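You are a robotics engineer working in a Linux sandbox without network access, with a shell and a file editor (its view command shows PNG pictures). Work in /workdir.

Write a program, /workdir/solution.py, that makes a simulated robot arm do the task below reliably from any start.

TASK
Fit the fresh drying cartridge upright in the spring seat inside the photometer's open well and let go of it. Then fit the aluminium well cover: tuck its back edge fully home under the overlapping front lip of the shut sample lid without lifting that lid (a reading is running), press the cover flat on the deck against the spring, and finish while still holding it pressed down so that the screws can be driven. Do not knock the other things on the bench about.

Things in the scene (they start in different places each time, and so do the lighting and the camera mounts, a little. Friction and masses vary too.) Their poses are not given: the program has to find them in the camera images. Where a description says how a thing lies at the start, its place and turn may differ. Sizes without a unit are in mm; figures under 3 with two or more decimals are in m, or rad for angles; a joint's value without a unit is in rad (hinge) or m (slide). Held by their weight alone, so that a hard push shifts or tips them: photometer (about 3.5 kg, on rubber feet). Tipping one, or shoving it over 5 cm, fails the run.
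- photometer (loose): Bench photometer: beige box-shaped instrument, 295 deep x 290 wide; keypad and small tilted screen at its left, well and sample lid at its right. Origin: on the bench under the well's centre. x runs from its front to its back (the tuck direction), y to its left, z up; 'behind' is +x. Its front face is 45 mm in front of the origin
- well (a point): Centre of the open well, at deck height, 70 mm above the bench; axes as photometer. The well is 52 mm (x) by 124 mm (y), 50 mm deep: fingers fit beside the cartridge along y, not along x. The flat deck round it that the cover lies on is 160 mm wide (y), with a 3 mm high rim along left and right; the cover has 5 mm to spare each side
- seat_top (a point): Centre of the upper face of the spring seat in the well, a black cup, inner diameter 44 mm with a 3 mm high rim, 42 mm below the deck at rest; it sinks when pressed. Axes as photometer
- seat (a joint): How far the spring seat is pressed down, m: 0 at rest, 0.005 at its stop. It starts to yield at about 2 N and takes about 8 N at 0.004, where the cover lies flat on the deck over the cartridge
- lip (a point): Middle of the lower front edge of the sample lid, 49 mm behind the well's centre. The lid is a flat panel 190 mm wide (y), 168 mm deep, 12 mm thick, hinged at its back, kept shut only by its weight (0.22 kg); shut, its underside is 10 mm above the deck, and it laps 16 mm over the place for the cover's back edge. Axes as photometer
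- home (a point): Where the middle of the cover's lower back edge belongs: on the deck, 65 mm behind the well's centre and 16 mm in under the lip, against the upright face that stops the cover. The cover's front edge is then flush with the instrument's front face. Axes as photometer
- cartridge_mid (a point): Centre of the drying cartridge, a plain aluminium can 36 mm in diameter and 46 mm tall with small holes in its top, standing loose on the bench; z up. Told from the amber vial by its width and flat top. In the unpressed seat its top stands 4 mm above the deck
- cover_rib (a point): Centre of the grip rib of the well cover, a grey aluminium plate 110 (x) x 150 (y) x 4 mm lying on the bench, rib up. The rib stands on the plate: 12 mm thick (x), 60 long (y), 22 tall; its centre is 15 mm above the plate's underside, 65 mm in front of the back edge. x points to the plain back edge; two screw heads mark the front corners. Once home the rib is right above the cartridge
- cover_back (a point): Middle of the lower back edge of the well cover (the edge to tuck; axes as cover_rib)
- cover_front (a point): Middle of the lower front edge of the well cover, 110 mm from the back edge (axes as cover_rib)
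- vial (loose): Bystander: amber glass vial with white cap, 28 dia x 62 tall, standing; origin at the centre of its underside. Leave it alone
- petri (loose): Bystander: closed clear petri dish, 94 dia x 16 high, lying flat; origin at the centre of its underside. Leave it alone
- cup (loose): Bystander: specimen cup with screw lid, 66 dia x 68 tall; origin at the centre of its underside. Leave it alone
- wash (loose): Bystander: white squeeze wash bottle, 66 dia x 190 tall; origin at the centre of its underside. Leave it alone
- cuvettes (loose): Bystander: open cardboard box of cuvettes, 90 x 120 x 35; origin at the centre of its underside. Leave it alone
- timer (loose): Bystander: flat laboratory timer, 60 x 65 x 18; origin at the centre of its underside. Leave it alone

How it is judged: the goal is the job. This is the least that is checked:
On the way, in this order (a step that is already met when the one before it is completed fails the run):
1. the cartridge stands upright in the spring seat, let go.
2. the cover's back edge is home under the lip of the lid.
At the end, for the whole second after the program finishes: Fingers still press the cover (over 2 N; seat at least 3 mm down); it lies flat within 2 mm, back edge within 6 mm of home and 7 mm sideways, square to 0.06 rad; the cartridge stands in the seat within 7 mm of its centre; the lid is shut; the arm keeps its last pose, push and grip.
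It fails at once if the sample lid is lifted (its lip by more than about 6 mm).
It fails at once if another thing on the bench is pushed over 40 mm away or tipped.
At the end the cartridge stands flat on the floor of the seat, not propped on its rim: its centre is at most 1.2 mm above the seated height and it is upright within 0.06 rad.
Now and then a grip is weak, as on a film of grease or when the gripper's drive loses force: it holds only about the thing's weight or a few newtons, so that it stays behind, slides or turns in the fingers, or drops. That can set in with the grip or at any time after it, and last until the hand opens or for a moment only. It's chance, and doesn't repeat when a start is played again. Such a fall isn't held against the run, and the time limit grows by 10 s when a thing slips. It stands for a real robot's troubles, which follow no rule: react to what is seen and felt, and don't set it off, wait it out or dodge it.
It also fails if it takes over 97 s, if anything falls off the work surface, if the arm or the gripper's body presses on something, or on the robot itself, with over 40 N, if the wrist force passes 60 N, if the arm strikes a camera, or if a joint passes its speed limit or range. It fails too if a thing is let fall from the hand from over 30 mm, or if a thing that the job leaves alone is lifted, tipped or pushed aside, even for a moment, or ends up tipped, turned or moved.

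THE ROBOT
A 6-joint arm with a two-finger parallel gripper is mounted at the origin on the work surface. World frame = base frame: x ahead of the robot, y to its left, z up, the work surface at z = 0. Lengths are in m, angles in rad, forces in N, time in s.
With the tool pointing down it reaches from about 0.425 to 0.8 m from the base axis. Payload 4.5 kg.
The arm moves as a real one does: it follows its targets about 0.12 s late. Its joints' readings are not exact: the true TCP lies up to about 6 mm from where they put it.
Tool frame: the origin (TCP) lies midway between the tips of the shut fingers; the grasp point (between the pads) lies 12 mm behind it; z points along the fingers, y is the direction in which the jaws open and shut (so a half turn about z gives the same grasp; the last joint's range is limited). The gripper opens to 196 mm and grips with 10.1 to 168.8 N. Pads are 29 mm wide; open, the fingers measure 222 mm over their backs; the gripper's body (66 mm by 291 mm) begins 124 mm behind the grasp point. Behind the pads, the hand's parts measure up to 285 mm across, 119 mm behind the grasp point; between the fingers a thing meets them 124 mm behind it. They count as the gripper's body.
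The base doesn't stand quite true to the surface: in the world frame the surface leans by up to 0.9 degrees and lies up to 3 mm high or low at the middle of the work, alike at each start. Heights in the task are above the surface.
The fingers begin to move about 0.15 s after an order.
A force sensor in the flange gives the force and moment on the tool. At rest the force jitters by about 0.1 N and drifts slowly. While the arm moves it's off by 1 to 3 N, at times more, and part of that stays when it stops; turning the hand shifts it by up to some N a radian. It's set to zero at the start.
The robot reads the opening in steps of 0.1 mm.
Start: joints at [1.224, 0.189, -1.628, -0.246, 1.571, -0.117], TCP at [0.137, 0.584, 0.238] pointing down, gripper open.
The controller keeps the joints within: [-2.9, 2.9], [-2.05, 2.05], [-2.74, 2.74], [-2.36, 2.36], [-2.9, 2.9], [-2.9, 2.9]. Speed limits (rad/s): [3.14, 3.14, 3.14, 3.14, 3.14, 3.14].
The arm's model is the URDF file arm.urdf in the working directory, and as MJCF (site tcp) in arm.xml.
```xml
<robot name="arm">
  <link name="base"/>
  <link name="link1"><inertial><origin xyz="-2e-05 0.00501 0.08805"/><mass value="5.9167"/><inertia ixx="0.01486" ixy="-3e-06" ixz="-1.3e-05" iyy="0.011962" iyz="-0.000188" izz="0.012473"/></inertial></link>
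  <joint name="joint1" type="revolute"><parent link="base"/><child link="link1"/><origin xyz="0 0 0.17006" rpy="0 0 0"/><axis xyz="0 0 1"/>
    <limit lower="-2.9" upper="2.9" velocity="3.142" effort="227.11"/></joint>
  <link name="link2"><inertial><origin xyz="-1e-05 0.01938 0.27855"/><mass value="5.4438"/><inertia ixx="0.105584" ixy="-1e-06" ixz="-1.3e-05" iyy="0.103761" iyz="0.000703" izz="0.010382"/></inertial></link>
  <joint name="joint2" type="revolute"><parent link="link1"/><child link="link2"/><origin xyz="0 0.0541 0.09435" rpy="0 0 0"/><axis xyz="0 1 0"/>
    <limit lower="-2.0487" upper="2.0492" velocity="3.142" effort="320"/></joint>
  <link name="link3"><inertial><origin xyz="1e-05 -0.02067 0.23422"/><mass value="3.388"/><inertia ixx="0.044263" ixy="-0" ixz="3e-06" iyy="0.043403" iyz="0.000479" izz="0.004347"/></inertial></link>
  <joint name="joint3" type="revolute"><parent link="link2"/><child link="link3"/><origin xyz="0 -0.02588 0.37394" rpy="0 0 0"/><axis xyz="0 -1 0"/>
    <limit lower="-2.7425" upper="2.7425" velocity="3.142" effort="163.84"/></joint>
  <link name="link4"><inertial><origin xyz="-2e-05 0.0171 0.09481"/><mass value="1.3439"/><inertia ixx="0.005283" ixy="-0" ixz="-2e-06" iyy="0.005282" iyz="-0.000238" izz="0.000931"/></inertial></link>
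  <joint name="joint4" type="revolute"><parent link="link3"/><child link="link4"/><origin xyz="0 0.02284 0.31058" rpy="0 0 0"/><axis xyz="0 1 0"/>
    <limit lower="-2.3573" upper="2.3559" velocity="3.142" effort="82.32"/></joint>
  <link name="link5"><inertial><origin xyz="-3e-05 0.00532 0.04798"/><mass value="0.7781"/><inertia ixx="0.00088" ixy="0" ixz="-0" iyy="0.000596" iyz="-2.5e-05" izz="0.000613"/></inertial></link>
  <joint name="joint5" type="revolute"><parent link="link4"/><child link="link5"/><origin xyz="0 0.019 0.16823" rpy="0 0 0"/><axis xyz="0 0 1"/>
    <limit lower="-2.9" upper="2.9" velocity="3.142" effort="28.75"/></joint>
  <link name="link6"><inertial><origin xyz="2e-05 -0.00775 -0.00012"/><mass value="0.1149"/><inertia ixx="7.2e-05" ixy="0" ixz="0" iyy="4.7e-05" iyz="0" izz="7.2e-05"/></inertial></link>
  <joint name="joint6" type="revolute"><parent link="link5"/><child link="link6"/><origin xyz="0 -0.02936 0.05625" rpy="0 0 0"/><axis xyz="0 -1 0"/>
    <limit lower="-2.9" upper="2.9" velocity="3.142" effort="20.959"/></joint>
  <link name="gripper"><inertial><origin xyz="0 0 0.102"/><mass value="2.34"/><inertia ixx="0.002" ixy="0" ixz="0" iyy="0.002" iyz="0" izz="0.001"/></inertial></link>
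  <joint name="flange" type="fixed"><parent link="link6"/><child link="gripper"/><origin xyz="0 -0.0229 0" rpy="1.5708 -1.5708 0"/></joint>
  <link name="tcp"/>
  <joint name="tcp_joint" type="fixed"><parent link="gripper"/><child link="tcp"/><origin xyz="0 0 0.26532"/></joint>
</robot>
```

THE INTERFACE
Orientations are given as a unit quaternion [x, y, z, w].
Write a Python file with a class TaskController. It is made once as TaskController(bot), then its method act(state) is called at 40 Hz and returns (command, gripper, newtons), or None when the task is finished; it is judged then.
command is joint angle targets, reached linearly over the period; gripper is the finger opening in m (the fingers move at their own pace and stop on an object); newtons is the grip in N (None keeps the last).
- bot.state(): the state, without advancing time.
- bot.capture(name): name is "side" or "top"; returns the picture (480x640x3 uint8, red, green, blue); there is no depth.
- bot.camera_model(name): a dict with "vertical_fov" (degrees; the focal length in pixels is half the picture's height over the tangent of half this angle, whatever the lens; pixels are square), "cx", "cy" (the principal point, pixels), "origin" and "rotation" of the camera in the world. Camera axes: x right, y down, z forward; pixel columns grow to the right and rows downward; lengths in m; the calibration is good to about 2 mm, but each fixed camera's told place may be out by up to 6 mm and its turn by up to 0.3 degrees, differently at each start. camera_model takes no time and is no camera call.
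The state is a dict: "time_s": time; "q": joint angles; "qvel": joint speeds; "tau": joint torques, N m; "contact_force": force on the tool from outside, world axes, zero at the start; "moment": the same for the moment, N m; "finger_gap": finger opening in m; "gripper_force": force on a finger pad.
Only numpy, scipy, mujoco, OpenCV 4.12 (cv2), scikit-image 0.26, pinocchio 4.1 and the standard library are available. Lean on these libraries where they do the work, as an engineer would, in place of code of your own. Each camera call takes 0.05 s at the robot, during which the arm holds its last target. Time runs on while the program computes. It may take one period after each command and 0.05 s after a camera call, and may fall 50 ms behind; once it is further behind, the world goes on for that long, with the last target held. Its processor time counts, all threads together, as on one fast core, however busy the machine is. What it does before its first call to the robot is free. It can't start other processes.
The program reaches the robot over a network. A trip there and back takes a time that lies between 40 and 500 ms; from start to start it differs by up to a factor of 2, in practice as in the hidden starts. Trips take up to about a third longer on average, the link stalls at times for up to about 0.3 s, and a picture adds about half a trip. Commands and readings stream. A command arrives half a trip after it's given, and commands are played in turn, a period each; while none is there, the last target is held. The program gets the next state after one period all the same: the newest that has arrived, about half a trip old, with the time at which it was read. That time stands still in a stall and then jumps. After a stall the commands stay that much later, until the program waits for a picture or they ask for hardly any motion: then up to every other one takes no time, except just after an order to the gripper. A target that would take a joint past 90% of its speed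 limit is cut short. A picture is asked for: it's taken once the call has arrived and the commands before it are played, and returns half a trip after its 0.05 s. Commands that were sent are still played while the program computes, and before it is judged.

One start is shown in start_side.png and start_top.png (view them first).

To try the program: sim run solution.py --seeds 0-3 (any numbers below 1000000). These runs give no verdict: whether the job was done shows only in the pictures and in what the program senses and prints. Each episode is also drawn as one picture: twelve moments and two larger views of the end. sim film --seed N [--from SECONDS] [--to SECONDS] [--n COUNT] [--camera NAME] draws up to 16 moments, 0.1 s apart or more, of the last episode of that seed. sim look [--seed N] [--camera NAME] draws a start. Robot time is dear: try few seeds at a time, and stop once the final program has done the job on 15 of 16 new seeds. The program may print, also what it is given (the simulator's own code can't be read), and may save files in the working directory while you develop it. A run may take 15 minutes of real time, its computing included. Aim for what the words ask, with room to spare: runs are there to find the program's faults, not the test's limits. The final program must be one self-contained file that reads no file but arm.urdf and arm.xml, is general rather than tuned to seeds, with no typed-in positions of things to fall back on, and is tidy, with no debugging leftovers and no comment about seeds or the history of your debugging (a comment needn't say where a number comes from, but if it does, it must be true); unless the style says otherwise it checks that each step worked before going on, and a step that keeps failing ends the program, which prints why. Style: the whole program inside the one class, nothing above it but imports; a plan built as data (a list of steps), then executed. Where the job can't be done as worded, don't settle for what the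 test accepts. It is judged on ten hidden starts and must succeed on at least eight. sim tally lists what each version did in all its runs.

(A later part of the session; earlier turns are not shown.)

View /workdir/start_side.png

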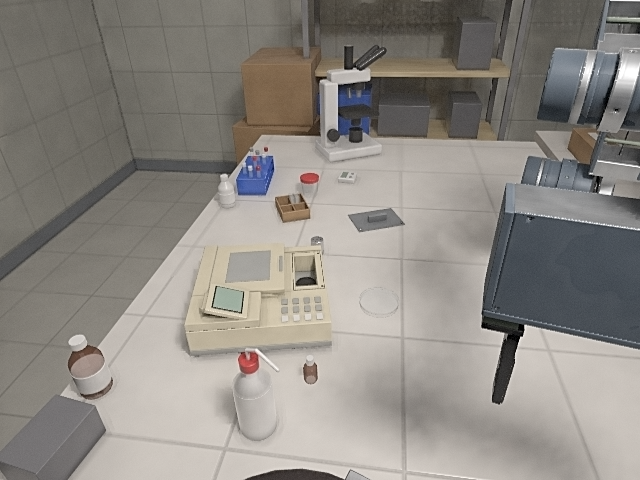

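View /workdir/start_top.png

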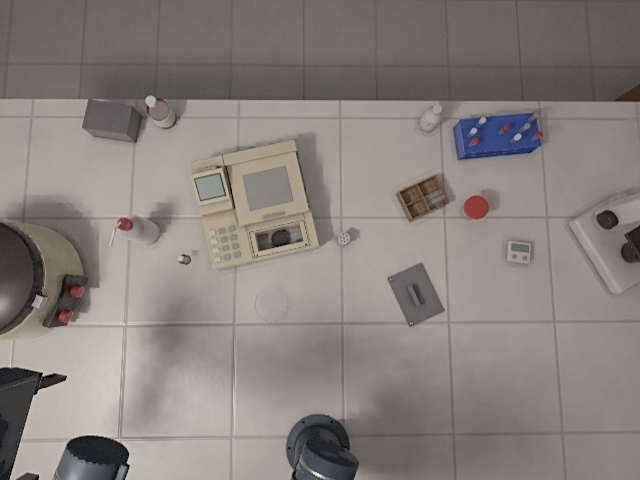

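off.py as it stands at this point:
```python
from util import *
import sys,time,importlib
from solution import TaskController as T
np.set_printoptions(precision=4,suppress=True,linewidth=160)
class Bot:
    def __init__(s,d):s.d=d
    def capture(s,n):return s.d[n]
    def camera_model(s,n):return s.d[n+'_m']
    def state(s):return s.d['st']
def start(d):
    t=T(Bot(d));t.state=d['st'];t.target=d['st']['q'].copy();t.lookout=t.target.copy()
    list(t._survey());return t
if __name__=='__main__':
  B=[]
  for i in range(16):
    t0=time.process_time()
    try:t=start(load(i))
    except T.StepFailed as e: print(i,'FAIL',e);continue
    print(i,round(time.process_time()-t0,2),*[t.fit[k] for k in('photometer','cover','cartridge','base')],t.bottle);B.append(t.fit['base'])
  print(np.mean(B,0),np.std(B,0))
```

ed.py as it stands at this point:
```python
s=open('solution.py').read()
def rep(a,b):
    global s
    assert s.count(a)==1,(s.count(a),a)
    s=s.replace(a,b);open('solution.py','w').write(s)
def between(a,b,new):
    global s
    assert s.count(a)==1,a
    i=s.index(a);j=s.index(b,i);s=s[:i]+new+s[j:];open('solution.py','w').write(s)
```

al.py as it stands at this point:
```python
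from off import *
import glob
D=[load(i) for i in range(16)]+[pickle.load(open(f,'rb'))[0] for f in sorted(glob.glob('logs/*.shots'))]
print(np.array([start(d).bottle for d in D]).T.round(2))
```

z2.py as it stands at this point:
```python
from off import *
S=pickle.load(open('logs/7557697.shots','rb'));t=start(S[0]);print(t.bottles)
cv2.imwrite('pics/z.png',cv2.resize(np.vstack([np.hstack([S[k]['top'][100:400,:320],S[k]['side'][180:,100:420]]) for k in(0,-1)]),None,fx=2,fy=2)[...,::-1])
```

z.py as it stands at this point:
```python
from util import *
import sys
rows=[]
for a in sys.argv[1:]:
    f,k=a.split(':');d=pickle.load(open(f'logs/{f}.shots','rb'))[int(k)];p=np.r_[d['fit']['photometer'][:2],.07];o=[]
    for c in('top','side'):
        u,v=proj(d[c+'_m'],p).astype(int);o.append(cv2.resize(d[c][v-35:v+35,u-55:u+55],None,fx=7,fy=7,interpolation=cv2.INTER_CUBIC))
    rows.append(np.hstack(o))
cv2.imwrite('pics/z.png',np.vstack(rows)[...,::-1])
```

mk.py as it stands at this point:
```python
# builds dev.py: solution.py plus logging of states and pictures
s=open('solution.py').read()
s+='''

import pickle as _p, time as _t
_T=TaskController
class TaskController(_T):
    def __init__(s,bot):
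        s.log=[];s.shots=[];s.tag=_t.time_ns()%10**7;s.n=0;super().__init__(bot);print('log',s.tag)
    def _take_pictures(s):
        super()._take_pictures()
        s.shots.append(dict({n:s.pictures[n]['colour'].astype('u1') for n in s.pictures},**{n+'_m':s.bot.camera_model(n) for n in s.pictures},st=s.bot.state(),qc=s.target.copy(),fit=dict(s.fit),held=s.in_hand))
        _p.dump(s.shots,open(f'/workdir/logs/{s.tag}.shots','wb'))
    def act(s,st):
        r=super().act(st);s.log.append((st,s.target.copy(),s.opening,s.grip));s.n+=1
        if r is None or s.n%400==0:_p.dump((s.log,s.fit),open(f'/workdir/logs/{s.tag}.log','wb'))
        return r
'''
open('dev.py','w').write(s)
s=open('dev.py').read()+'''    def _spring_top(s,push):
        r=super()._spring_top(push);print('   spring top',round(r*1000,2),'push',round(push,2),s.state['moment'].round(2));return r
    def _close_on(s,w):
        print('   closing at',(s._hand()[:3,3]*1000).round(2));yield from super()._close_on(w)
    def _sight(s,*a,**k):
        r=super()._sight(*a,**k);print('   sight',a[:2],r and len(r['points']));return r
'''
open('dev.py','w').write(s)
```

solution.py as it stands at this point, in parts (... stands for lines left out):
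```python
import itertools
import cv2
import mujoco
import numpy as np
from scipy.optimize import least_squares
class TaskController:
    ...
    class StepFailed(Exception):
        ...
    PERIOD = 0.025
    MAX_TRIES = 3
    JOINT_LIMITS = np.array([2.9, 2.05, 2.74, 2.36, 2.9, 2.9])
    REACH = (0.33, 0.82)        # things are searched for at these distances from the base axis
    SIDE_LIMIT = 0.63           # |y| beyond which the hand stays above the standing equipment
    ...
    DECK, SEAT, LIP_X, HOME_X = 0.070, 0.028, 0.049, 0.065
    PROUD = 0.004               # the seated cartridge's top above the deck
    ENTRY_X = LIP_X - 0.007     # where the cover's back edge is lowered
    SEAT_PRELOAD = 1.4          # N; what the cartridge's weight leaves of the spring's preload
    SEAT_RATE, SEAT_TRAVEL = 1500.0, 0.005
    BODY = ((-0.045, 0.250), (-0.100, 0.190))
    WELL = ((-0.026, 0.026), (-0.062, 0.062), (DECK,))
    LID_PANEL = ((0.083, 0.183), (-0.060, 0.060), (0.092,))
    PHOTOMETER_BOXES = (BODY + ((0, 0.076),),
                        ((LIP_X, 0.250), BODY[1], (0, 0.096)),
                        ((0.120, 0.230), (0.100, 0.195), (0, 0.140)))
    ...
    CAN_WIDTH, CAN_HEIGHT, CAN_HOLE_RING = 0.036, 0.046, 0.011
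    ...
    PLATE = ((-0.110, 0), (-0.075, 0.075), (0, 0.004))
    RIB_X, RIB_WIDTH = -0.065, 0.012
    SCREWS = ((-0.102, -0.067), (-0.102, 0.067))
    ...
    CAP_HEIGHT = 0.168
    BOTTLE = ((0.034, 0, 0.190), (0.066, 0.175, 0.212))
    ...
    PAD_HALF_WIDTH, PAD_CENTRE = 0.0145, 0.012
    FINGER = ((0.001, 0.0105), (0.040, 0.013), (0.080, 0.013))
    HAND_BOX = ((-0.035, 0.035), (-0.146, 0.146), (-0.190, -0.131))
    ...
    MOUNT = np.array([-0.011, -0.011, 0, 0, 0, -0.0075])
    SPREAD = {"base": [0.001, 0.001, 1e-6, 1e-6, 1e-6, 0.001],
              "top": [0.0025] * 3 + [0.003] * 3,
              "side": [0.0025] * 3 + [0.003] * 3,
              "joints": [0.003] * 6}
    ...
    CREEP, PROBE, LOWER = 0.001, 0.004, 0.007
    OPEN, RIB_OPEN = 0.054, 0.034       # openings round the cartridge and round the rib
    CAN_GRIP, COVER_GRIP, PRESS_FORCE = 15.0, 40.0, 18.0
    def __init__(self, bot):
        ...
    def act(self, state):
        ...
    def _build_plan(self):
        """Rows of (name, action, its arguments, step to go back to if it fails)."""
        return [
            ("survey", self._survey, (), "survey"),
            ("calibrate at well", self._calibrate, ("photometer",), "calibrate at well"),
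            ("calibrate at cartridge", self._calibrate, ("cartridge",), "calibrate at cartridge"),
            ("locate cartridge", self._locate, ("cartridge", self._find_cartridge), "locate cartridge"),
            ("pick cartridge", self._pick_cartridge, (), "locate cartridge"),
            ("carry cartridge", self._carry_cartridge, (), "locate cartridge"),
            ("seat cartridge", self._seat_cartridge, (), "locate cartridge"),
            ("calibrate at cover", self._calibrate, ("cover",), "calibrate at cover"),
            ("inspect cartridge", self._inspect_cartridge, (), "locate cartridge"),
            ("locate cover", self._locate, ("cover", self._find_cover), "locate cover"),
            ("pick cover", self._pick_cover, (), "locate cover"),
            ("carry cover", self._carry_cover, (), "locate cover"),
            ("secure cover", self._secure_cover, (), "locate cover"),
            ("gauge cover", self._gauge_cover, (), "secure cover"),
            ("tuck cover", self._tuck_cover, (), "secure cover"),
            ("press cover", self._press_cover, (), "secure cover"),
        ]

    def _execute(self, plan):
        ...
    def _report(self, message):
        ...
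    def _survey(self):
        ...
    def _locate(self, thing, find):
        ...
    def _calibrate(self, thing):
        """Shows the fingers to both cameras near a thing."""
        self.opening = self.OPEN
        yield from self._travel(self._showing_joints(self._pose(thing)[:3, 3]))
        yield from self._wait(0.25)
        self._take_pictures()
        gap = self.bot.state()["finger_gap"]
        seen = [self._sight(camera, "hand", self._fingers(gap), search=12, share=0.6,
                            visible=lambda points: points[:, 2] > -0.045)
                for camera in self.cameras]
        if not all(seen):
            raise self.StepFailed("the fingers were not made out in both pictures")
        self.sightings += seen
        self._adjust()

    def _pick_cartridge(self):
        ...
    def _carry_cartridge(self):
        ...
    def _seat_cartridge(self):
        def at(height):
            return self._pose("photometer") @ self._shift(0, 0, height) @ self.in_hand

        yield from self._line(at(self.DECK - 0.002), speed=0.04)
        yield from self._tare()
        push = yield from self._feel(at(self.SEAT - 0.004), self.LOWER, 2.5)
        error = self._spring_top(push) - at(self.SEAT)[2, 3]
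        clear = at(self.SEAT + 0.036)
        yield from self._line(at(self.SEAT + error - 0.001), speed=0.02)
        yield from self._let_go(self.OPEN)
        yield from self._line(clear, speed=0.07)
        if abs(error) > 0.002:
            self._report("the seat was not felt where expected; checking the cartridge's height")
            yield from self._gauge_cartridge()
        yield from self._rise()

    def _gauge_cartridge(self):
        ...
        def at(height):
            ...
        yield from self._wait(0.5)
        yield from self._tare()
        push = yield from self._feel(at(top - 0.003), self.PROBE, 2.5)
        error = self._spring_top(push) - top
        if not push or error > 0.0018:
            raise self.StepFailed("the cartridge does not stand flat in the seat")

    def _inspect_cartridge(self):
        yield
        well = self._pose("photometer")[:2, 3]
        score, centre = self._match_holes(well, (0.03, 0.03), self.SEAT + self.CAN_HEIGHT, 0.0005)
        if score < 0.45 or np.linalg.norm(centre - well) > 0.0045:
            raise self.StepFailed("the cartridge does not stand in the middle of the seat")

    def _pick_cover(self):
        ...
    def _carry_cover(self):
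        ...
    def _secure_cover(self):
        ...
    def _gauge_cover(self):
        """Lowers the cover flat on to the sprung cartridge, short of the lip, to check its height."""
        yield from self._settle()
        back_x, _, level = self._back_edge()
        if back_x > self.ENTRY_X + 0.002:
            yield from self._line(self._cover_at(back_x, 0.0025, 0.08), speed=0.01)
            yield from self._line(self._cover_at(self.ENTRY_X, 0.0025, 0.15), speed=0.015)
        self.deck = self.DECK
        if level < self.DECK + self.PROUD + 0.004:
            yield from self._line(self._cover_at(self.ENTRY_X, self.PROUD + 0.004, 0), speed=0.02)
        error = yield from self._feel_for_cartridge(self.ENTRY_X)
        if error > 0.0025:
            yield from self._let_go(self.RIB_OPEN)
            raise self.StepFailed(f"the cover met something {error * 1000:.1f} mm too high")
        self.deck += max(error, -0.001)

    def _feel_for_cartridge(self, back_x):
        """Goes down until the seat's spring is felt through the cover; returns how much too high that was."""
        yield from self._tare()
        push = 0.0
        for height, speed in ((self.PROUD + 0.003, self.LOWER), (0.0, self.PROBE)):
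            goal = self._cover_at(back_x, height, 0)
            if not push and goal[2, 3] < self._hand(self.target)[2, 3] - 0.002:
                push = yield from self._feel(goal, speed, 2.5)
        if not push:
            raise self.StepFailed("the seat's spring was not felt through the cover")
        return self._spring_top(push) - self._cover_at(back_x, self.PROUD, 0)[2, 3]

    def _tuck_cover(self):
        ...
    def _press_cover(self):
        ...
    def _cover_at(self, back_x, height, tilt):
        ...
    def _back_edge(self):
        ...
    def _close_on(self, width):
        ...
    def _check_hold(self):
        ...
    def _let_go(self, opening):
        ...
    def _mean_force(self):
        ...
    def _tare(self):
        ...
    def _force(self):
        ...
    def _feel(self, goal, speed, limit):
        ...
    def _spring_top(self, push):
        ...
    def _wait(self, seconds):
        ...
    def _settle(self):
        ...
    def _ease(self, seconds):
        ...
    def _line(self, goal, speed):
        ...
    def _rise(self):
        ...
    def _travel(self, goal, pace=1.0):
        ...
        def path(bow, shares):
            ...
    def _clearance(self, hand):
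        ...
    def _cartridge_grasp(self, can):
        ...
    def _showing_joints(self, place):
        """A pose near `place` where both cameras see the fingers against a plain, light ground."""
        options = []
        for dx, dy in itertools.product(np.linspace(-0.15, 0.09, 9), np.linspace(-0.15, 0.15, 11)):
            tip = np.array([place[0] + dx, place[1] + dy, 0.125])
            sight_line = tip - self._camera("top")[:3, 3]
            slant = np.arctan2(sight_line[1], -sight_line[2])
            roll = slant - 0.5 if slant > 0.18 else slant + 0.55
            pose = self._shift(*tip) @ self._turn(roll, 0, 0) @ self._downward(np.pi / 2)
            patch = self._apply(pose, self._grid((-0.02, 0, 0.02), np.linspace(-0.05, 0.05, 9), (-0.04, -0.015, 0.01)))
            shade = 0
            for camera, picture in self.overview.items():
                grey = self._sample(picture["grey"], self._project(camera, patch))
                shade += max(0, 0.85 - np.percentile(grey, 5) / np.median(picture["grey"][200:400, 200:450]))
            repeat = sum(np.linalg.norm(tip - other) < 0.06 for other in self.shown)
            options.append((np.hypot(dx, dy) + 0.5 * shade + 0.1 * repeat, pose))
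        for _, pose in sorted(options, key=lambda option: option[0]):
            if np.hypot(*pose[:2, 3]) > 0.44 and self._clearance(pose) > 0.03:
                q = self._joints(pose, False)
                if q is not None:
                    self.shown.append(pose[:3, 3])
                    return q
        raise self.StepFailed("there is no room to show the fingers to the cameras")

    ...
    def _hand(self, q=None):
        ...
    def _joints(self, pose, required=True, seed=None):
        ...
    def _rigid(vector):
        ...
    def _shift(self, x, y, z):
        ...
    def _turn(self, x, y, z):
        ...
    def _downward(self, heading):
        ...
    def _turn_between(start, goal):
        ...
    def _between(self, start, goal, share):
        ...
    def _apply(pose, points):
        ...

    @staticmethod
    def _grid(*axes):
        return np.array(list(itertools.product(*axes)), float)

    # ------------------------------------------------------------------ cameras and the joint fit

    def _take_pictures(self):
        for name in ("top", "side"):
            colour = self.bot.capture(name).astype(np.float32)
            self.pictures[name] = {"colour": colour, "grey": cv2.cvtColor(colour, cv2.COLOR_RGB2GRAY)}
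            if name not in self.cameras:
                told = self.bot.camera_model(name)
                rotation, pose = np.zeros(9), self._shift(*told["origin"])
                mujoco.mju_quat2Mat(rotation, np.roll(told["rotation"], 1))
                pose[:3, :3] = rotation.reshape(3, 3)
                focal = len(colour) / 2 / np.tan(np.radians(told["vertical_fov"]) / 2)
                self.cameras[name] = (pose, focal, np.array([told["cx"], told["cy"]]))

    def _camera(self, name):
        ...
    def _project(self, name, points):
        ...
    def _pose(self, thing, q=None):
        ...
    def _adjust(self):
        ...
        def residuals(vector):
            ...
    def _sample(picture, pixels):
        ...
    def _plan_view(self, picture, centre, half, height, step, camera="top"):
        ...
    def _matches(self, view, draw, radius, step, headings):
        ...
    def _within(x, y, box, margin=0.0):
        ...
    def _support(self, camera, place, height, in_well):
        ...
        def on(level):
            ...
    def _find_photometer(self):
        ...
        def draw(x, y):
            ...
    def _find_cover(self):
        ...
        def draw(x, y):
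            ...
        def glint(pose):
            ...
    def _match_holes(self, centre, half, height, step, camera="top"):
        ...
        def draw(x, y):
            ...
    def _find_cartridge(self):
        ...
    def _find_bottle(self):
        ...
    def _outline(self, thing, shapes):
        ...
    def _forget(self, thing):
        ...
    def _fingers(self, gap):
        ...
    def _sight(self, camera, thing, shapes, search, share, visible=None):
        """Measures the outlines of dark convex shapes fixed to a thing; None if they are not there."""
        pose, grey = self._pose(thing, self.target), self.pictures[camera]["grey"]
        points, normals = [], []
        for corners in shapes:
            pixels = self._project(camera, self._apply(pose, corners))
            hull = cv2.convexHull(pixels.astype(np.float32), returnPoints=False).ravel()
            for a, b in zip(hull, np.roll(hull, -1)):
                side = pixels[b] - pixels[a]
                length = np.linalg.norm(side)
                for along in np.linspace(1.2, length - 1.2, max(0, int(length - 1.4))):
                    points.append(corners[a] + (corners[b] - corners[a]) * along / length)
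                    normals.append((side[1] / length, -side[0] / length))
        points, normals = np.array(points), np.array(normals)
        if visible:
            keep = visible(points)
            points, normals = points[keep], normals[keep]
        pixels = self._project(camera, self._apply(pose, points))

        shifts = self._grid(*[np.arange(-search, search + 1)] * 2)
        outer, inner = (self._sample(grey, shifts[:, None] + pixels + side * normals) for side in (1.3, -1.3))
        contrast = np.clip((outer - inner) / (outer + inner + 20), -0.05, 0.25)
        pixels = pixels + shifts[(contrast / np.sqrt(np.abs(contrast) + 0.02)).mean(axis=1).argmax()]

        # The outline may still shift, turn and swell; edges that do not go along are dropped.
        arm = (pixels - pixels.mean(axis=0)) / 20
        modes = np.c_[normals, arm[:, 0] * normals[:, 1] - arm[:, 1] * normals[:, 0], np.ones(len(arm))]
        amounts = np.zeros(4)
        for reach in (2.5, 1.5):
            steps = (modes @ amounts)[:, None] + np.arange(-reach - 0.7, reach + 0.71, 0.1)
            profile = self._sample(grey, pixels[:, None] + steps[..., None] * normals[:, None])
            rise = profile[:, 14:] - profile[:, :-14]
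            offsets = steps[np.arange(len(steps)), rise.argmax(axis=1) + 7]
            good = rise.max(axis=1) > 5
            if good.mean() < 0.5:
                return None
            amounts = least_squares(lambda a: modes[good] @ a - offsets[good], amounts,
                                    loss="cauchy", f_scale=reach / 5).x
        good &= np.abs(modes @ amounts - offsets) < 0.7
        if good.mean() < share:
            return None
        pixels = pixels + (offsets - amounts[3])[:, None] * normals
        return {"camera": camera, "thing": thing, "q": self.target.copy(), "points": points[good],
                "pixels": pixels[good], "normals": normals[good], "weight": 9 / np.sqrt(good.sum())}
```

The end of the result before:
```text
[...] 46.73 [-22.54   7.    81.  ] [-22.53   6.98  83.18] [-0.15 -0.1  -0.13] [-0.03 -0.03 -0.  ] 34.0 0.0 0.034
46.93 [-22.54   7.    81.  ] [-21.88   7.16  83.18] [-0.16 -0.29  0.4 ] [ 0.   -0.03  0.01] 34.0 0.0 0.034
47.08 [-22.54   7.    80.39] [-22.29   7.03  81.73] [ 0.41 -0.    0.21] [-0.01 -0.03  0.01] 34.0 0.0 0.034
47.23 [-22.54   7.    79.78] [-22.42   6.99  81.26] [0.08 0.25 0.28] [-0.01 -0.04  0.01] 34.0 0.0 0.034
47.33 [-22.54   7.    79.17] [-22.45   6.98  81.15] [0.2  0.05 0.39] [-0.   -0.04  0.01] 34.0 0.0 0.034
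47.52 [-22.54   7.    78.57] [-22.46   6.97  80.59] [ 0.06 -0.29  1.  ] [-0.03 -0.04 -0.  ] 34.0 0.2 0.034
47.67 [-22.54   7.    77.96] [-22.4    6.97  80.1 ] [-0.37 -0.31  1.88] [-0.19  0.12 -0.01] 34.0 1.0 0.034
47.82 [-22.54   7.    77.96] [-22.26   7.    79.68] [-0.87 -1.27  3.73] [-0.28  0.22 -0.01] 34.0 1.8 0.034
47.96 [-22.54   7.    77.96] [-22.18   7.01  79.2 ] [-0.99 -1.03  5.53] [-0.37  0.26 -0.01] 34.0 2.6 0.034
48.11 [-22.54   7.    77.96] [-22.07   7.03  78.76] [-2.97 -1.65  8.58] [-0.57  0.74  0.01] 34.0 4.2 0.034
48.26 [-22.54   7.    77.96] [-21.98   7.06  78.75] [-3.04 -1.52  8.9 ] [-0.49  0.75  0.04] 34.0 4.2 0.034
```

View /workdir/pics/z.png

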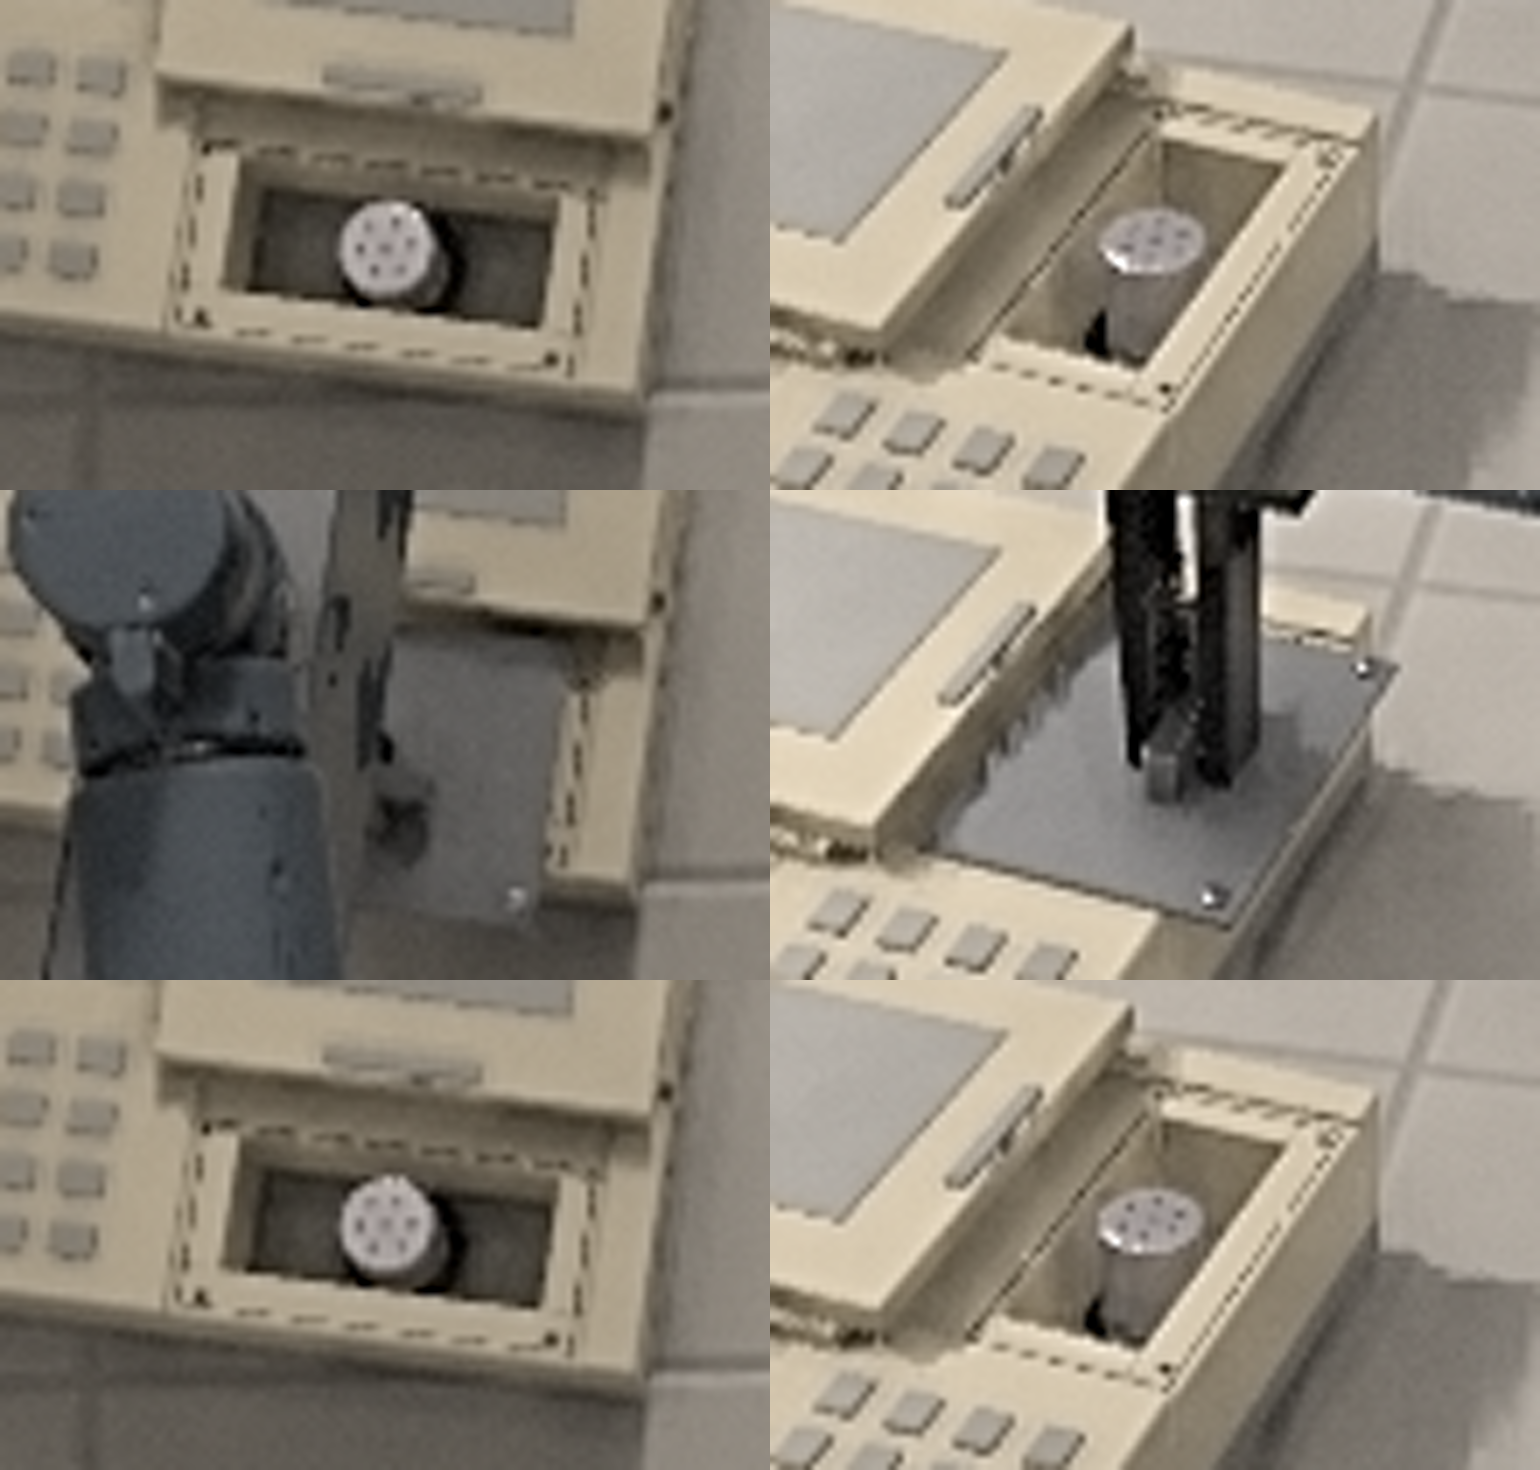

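```bash
cd /workdir; cat > cal.py <<'E'
from off import *
import glob,os
def replay(f,draw=None):
    S=pickle.load(open(f,'rb'));t=start(S[0]);out=[]
    for d in S[1:4]:
        if d['st']['finger_gap']<.05 or abs(d['qc']-S[0]['st']['q']).max()<.02:continue
        t.bot.d=d;t.target=d['qc'];t._take_pictures();ss=[]
        for c in t.cameras:
            s=t._sight(c,'hand',t._fingers(d['st']['finger_gap']),12,.6,lambda p:p[:,2]>-.045,**KW)
            if s is None:out.append('NONE');continue
            ss.append(s);tip=(s['points'][:,2]>-.0011);out.append('%d/%d'%(tip.sum(),len(tip)))
            if draw is not None:
                u,v=s['pixels'].mean(0).astype(int);im=cv2.resize(d[c][v-20:v+20,u-20:u+20],None,fx=7,fy=7,interpolation=cv2.INTER_CUBIC)
                for p,k in zip(s['pixels'],tip):cv2.circle(im,tuple(((p-[u-20,v-20]+.5)*7).astype(int).tolist()),2,(0,255,0) if k else(255,0,0),-1)
                draw.append(im)
        z0=t._hand(d['qc'])[2,3];t.sightings+=ss;t._adjust();out.append('dz%+.1f |'%((t._hand(d['qc'])[2,3]-z0)*1000))
    return t,out
KW={}
if __name__=='__main__':
  rows=[]
  for f in sorted(glob.glob('logs/*.shots'),key=os.path.getmtime):
    dr=[];t,o=replay(f,dr);print(f,*o)
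    if len(dr)==6:rows.append(np.hstack(dr))
  cv2.imwrite('pics/z.png',np.vstack(rows[-5:])[...,::-1])
E
OMP_NUM_THREADS=1 python cal.py
```

View /workdir/pics/z.png

```text
logs/2522715.shots 11/39 3/54 dz+0.2 | 12/40 4/63 dz+0.1 |
logs/4255455.shots 10/40 5/73 dz+0.8 | 10/48 35/81 dz+0.2 | 12/53 2/49 dz-0.1 |
logs/2177655.shots 3/39 4/58 dz+1.0 | 20/47 3/55 dz+0.1 | 17/49 2/48 dz-0.0 |
logs/2609032.shots 10/50 5/67 dz+1.6 | 10/37 4/58 dz-0.2 | 16/51 3/52 dz+0.6 |
logs/1121512.shots 11/47 6/65 dz+1.1 | 10/48 4/55 dz+0.2 | 11/46 3/44 dz+0.0 |
logs/7034301.shots 19/49 4/57 dz+0.7 | 11/53 23/68 dz-1.0 | 16/45 3/48 dz-0.4 |
logs/4805197.shots 19/49 4/57 dz+0.3 | 11/39 4/58 dz+0.3 | 13/51 2/48 dz+0.3 |
logs/6914195.shots 11/45 5/66 dz+0.9 | 13/49 22/69 dz+0.6 | 21/54 2/47 dz-0.2 |
logs/2665825.shots 12/46 4/53 dz+2.1 | 19/52 4/52 dz-0.1 | 21/48 4/52 dz-0.3 |
logs/4589905.shots 10/47 12/57 dz+1.0 | 22/52 30/78 dz-0.8 | 17/43 4/53 dz+0.4 |
logs/4056090.shots 17/45 4/58 dz+0.6 | 10/51 4/60 dz+0.0 | 12/38 3/49 dz+0.3 |
logs/8157709.shots 20/41 4/56 dz+0.4 | 19/50 4/58 dz-0.0 |
logs/5750972.shots 12/37 6/76 dz+1.1 | 19/49 4/61 dz+0.1 | 9/42 4/55 dz+0.1 |
logs/3587619.shots 11/45 4/62 dz+1.6 | 11/46 4/56 dz-0.0 | 19/50 4/53 dz-0.1 |
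logs/403332.shots 11/45 2/57 dz+0.8 | 19/48 6/73 dz+0.9 | 12/47 3/51 dz-0.1 |
logs/5819046.shots 11/47 6/70 dz+2.0 | 12/47 4/56 dz-0.3 |
logs/2553423.shots 13/36 5/61 dz+1.6 | 12/39 4/56 dz-0.1 | 11/41 3/50 dz+0.2 |
logs/8912275.shots 12/38 3/61 dz+1.6 | 12/41 26/66 dz+0.0 | 12/56 4/53 dz+0.3 |
logs/9062993.shots 10/38 4/56 dz+0.7 | 20/48 4/60 dz+0.2 | 19/49 3/51 dz+0.4 |
logs/7557697.shots 15/45 4/54 dz+1.3 | 21/51 23/64 dz-0.1 | 20/53 3/50 dz-0.1 |
logs/3436558.shots 14/44 5/66 dz+1.8 | 13/47 9/59 dz+0.3 | 20/50 4/55 dz-0.1 |
logs/8129694.shots 13/44 4/57 dz+0.9 | 22/49 28/70 dz+0.2 | 12/45 4/53 dz-0.1 |
logs/4192418.shots 11/48 4/60 dz+0.5 | 12/40 4/53 dz+0.2 | 19/52 2/45 dz+0.4 |
logs/5910355.shots 19/51 4/55 dz+0.2 | 9/47 20/73 dz-0.8 | 21/56 3/51 dz+0.4 |
logs/9050807.shots 17/47 4/61 dz+0.5 | 12/49 19/81 dz-0.0 | 19/48 3/52 dz+0.0 |
logs/8912687.shots 20/50 2/56 dz+12.1 | 13/49 19/75 dz-7.7 | 20/48 3/52 dz-2.1 |
logs/4197818.shots 20/50 2/55 dz+12.7 | 13/47 19/78 dz-8.0 |
```

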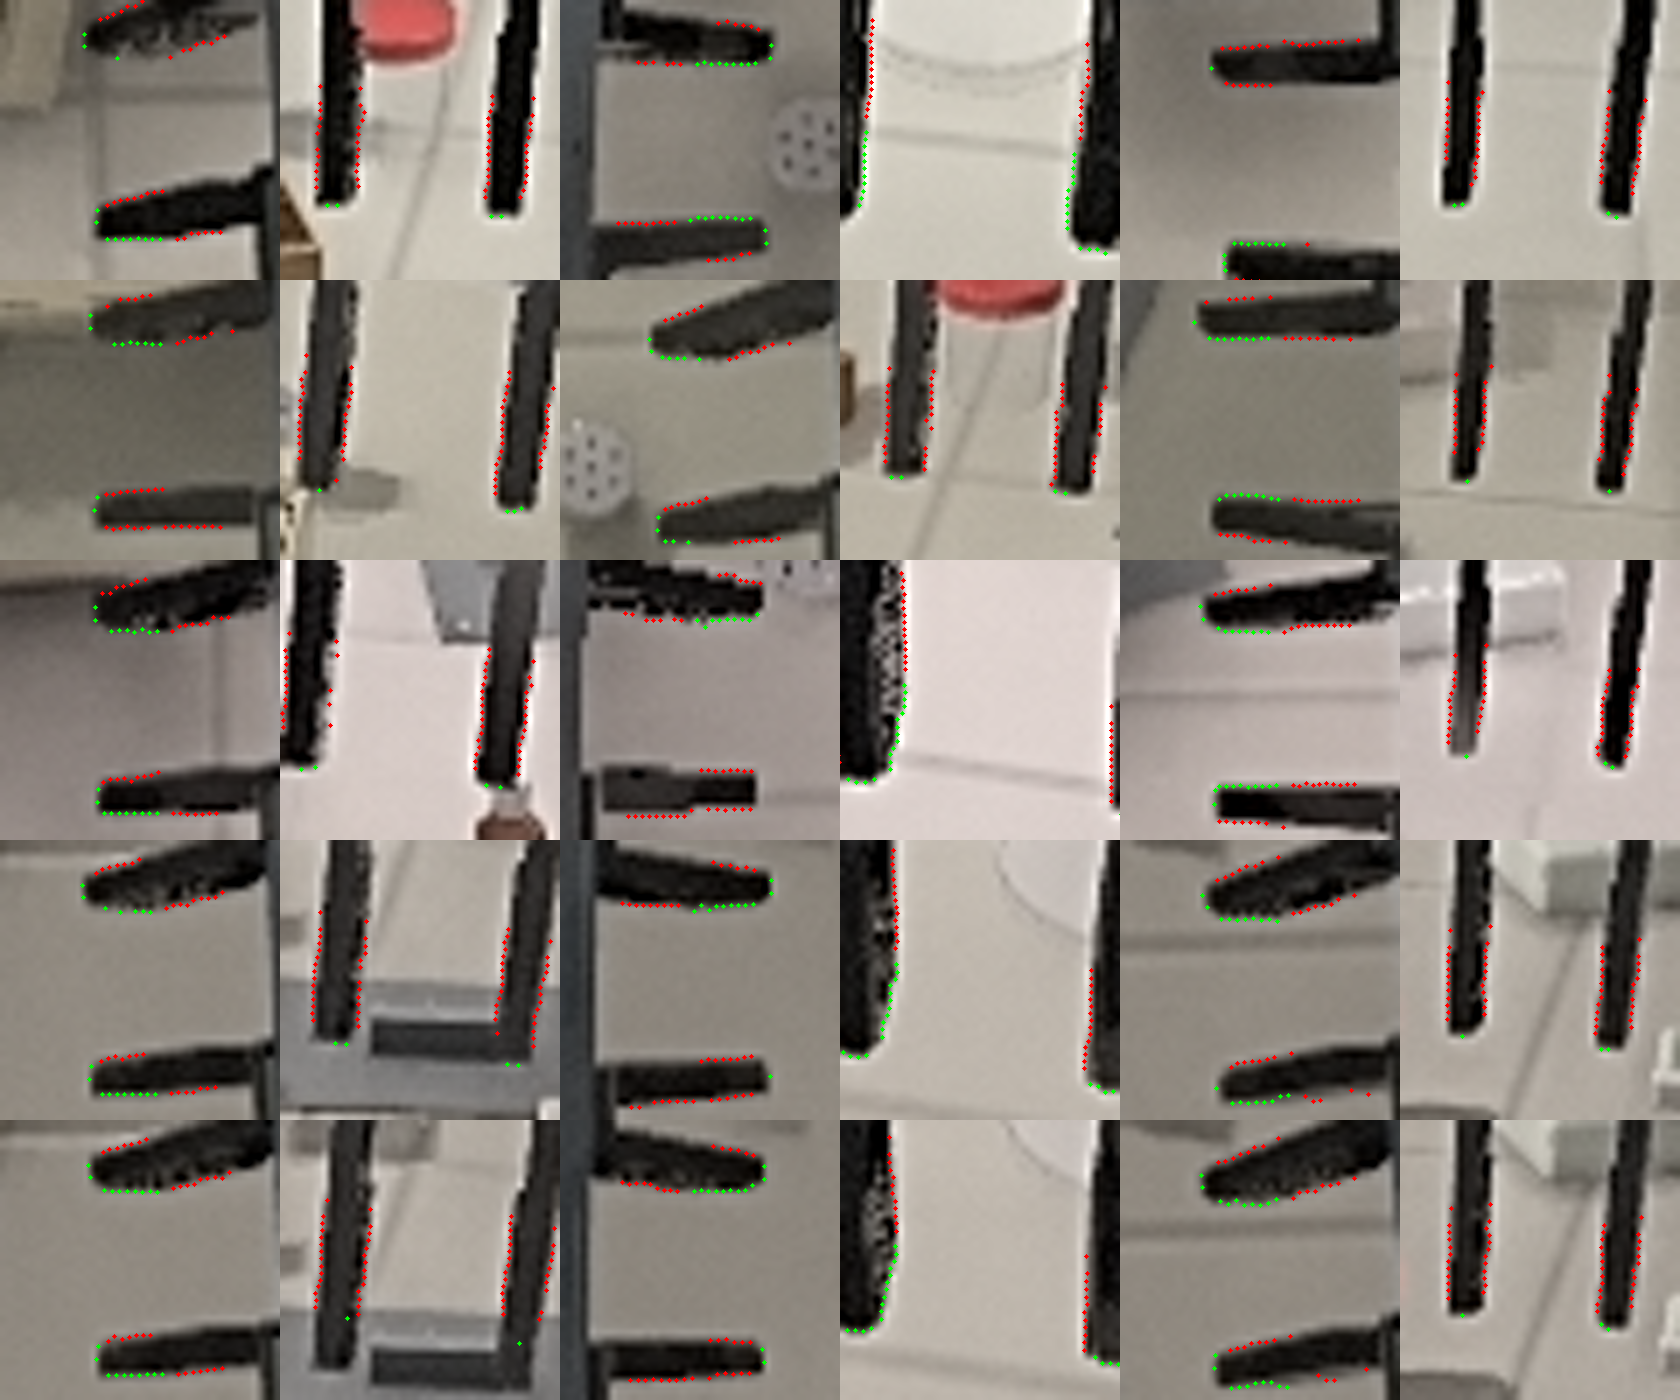

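```bash
cd /workdir; python - <<'E'
from ed import *
rep("np.linspace(1.2, length - 1.2, max(0, int(length - 1.4)))","np.linspace(1.0, length - 1.0, max(0, int(length - 0.5)) if length > 2.4 else 0)")
rep('''        pixels = self._project(camera, self._apply(pose, points))

''','''        pixels = self._project(camera, self._apply(pose, points))
        # Each direction gets the same say, so that a finger's short end counts as much as its sides.
        say = 1 / ((normals @ normals.T) ** 4).sum(axis=1)
        say /= say.sum()

''')
rep("np.sqrt(np.abs(contrast) + 0.02)).mean(axis=1).argmax()]","np.sqrt(np.abs(contrast) + 0.02) @ say).argmax()]")
rep("good = rise.max(axis=1) > 5","good = rise.max(axis=1) > max(5, 0.25 * np.median(rise.max(axis=1)))")
rep("        if good.mean() < share:","        if min(good.mean(), good @ say) < share:")
rep("int(length - 0.5)) if length > 2.4 else 0)","int(length - 0.5)) if length > 2.4 else 0)")
rep('''                for along in np.linspace(1.0, length - 1.0, max(0, int(length - 0.5)) if length > 2.4 else 0):''','''                for along in np.linspace(1, length - 1, int(length - 0.5) if length > 2.5 else 0):''')
rep("0.5 * shade + 0.1 * repeat","1.5 * shade + 0.1 * repeat")
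rep('''        self.sightings += seen
        self._adjust()
''','''        before = dict(self.fit), self.sightings
        self.sightings = self.sightings + seen
        self._adjust()
        strain = max(np.abs(self.fit[name] / spread).max() for name, spread in self.SPREAD.items())
        if strain > 3.5:
            self.fit, self.sightings = before
            raise self.StepFailed("what was taken for the fingers does not fit the calibration")
''')
rep("    def _take_pictures(self):\n        for name in (\"top\", \"side\"):","    def _take_pictures(self, names=(\"top\", \"side\")):\n        for name in names:")
between("        clear = at(self.SEAT + 0.036)","    def _inspect_cartridge",'''        clear = at(self.SEAT + 0.034)
        yield from self._line(at(self.SEAT + error - 0.0005), speed=0.02)
        yield from self._wait(0.3)
        yield from self._let_go(self.OPEN)
        yield from self._line(clear, speed=0.07)

    def _gauge_cartridge(self):
        """Feels the cartridge's top with shut fingers. If it is high, the cartridge is propped on
        the seat's rim and is stirred under the fingertips until it drops in."""
        top = self.SEAT + self.CAN_HEIGHT
        hand = np.linalg.inv(self._pose("photometer")) @ self._hand(self.target)
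        upright = self._downward(np.arctan2(hand[0, 1], -hand[1, 1]))

        def at(height, x=0.0, y=0.0):
            return self._pose("photometer") @ self._shift(x, y, height) @ upright

        def excess():
            yield from self._line(at(top + 0.007), speed=0.02)
            yield from self._tare()
            push = yield from self._feel(at(top - 0.003), self.PROBE, 2.5)
            if not push:
                raise self.StepFailed("no cartridge was felt in the seat")
            return self._spring_top(push) - top

        yield from self._line(at(top + 0.012), speed=0.03)
        self.opening = 0.0
        error = yield from excess()
        if error > 0.0016:
            self._report(f"the cartridge stands {error * 1000:.1f} mm high; stirring it in")
            height = top + max(error - 0.004, -0.001)
            yield from self._line(at(height), speed=0.005)
            for share in self._ease(4.0):
                radius, angle = 0.0045 * min(1, 2 * np.sin(np.pi * share)), 4 * np.pi * share
                self.target = self._joints(at(height, radius * np.cos(angle), radius * np.sin(angle)))
                yield
            error = yield from excess()
        if error > 0.0025:
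            raise self.StepFailed(f"the cartridge stays {error * 1000:.1f} mm too high")
        yield from self._rise()

''')
rep('''            ("calibrate at cover"''','''            ("gauge cartridge", self._gauge_cartridge, (), "locate cartridge"),
            ("calibrate at cover"''')
rep('''        error = yield from self._feel_for_cartridge(self.ENTRY_X)
        if error > 0.0025:''','''        error = yield from self._feel_for_cartridge(self.ENTRY_X)
        aside = self._cover_aside() if error < 0.0025 or self._back_edge()[2] < self.DECK + self.PROUD else 0.0
        if abs(aside) > 0.0025:
            self.in_hand = self._shift(0, -aside, 0) @ self.in_hand
            raise self.StepFailed(f"the cover sits {aside * 1000:.1f} mm aside in the fingers")
        if error > 0.0025:''')
rep('''    def _feel_for_cartridge''','''    def _cover_aside(self):
        """How far left of its supposed place the side camera sees the held cover (0 if unclear)."""
        self._take_pictures(("side",))
        from_cover = np.linalg.inv(self.in_hand)
        seen = self._sight("side", "hand", [self._apply(from_cover, self._grid(*self.PLATE))], search=6, share=0.45)
        if not seen:
            return 0.0

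        def misfit(aside):
            points = self._apply(self._hand(self.target), seen["points"] + aside[0] * from_cover[:3, 1])
            return ((self._project("side", points) - seen["pixels"]) * seen["normals"]).sum(axis=1)

        return least_squares(misfit, [0.0], x_scale=0.001).x[0]

    def _feel_for_cartridge''')
E
sed -i "s/def _take_pictures(s):/def _take_pictures(s,*a):/; s/super()._take_pictures()/super()._take_pictures(*a)/" mk.py
sed -i "s/out.append('dz%+.1f |'%((t._hand(d\['qc'\])\[2,3\]-z0)\*1000))/out.append('dz%+.1f s%.1f |'%((t._hand(d['qc'])[2,3]-z0)*1000,max(abs(t.fit[n]\/v).max() for n,v in t.SPREAD.items())))/" cal.py
OMP_NUM_THREADS=1 python cal.py
cat > as.py <<'E'
from cal import *
for f,k in(('8912687',4),('4197818',-3),('4255455',4)):
    t,_=replay(f'logs/{f}.shots');d=pickle.load(open(f'logs/{f}.shots','rb'))[k];t.bot.d=d;t.target=d['st']['q'];t.state=d['st']
    h=d['held'];t.in_hand=h[1] if isinstance(h,tuple) else h;print(f,t._back_edge(),t._cover_aside())
E
python as.py; OMP_NUM_THREADS=1 python off.py | grep -c FAIL
```

```text
logs/2522715.shots 16/48 6/63 dz+0.8 s1.2 | 14/48 6/70 dz-0.0 s1.7 |
logs/4255455.shots 14/50 8/79 dz+1.2 s0.9 | 12/56 39/88 dz+0.1 s1.5 | 14/62 4/55 dz-0.2 s1.2 |
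logs/2177655.shots NONE 6/66 dz-1.0 s1.0 | 23/58 5/55 dz+1.9 s2.1 | 17/53 4/54 dz+0.3 s2.1 |
logs/2609032.shots 14/57 5/72 dz+1.3 s1.5 | 14/47 6/63 dz+0.1 s1.5 | 18/55 4/56 dz+0.5 s1.8 |
logs/1121512.shots 14/56 7/75 dz+1.0 s0.7 | 15/57 6/58 dz+0.2 s1.7 | 13/52 4/50 dz+0.1 s1.6 |
logs/7034301.shots 24/60 5/60 dz+0.4 s1.1 | 13/61 25/74 dz-0.7 s2.0 | 18/48 6/55 dz-0.3 s2.0 |
logs/4805197.shots 17/52 6/61 dz+0.4 s1.3 | 13/49 6/62 dz+0.4 s1.9 | 13/58 4/54 dz+0.2 s1.9 |
logs/6914195.shots 15/58 6/73 dz+1.0 s1.6 | 16/60 25/77 dz+0.5 s1.5 | 24/60 4/53 dz-0.2 s1.6 |
logs/2665825.shots 14/51 6/53 dz+2.2 s1.0 | 23/59 6/58 dz-0.1 s1.0 | 24/57 4/58 dz-0.2 s1.3 |
logs/4589905.shots 13/55 14/58 dz+1.0 s1.2 | 26/63 34/84 dz-0.6 s1.3 | 21/52 6/59 dz+0.3 s1.3 |
logs/4056090.shots 18/51 6/62 dz+0.3 s1.1 | 15/61 6/64 dz+0.1 s1.7 | 12/40 6/54 dz+0.2 s1.7 |
logs/8157709.shots 22/50 6/60 dz+0.3 s1.0 | 23/59 6/63 dz-0.0 s1.1 |
logs/5750972.shots 15/51 7/81 dz+1.1 s2.2 | 20/55 6/63 dz+0.4 s2.2 | 11/48 5/56 dz+0.1 s2.5 |
8912687 [ 0.0426 -0.      0.072 ] 0.0026663287637999026
4197818 [ 0.0418 -0.      0.0706] 0.00014440992127641284
4255455 [0.0419 0.0004 0.1013] -0.0012625715958257198
0
Traceback (most recent call last):
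  File "/workdir/cal.py", line 22, in <module>
    dr=[];t,o=replay(f,dr);print(f,*o)
              ~~~~~~^^^^^^
  File "/workdir/cal.py", line 4, in replay
    S=pickle.load(open(f,'rb'));t=start(S[0]);out=[]
                                  ~~~~~^^^^^^
  File "/workdir/off.py", line 12, in start
    list(t._survey());return t
    ~~~~^^^^^^^^^^^^^
  File "/workdir/solution.py", line 156, in _survey
    self._find_photometer()
    ~~~~~~~~~~~~~~~~~~~~~^^
  File "/workdir/solution.py", line 791, in _find_photometer
    raise self.StepFailed("the photometer was not found")
solution.TaskController.StepFailed: the photometer was not found
```

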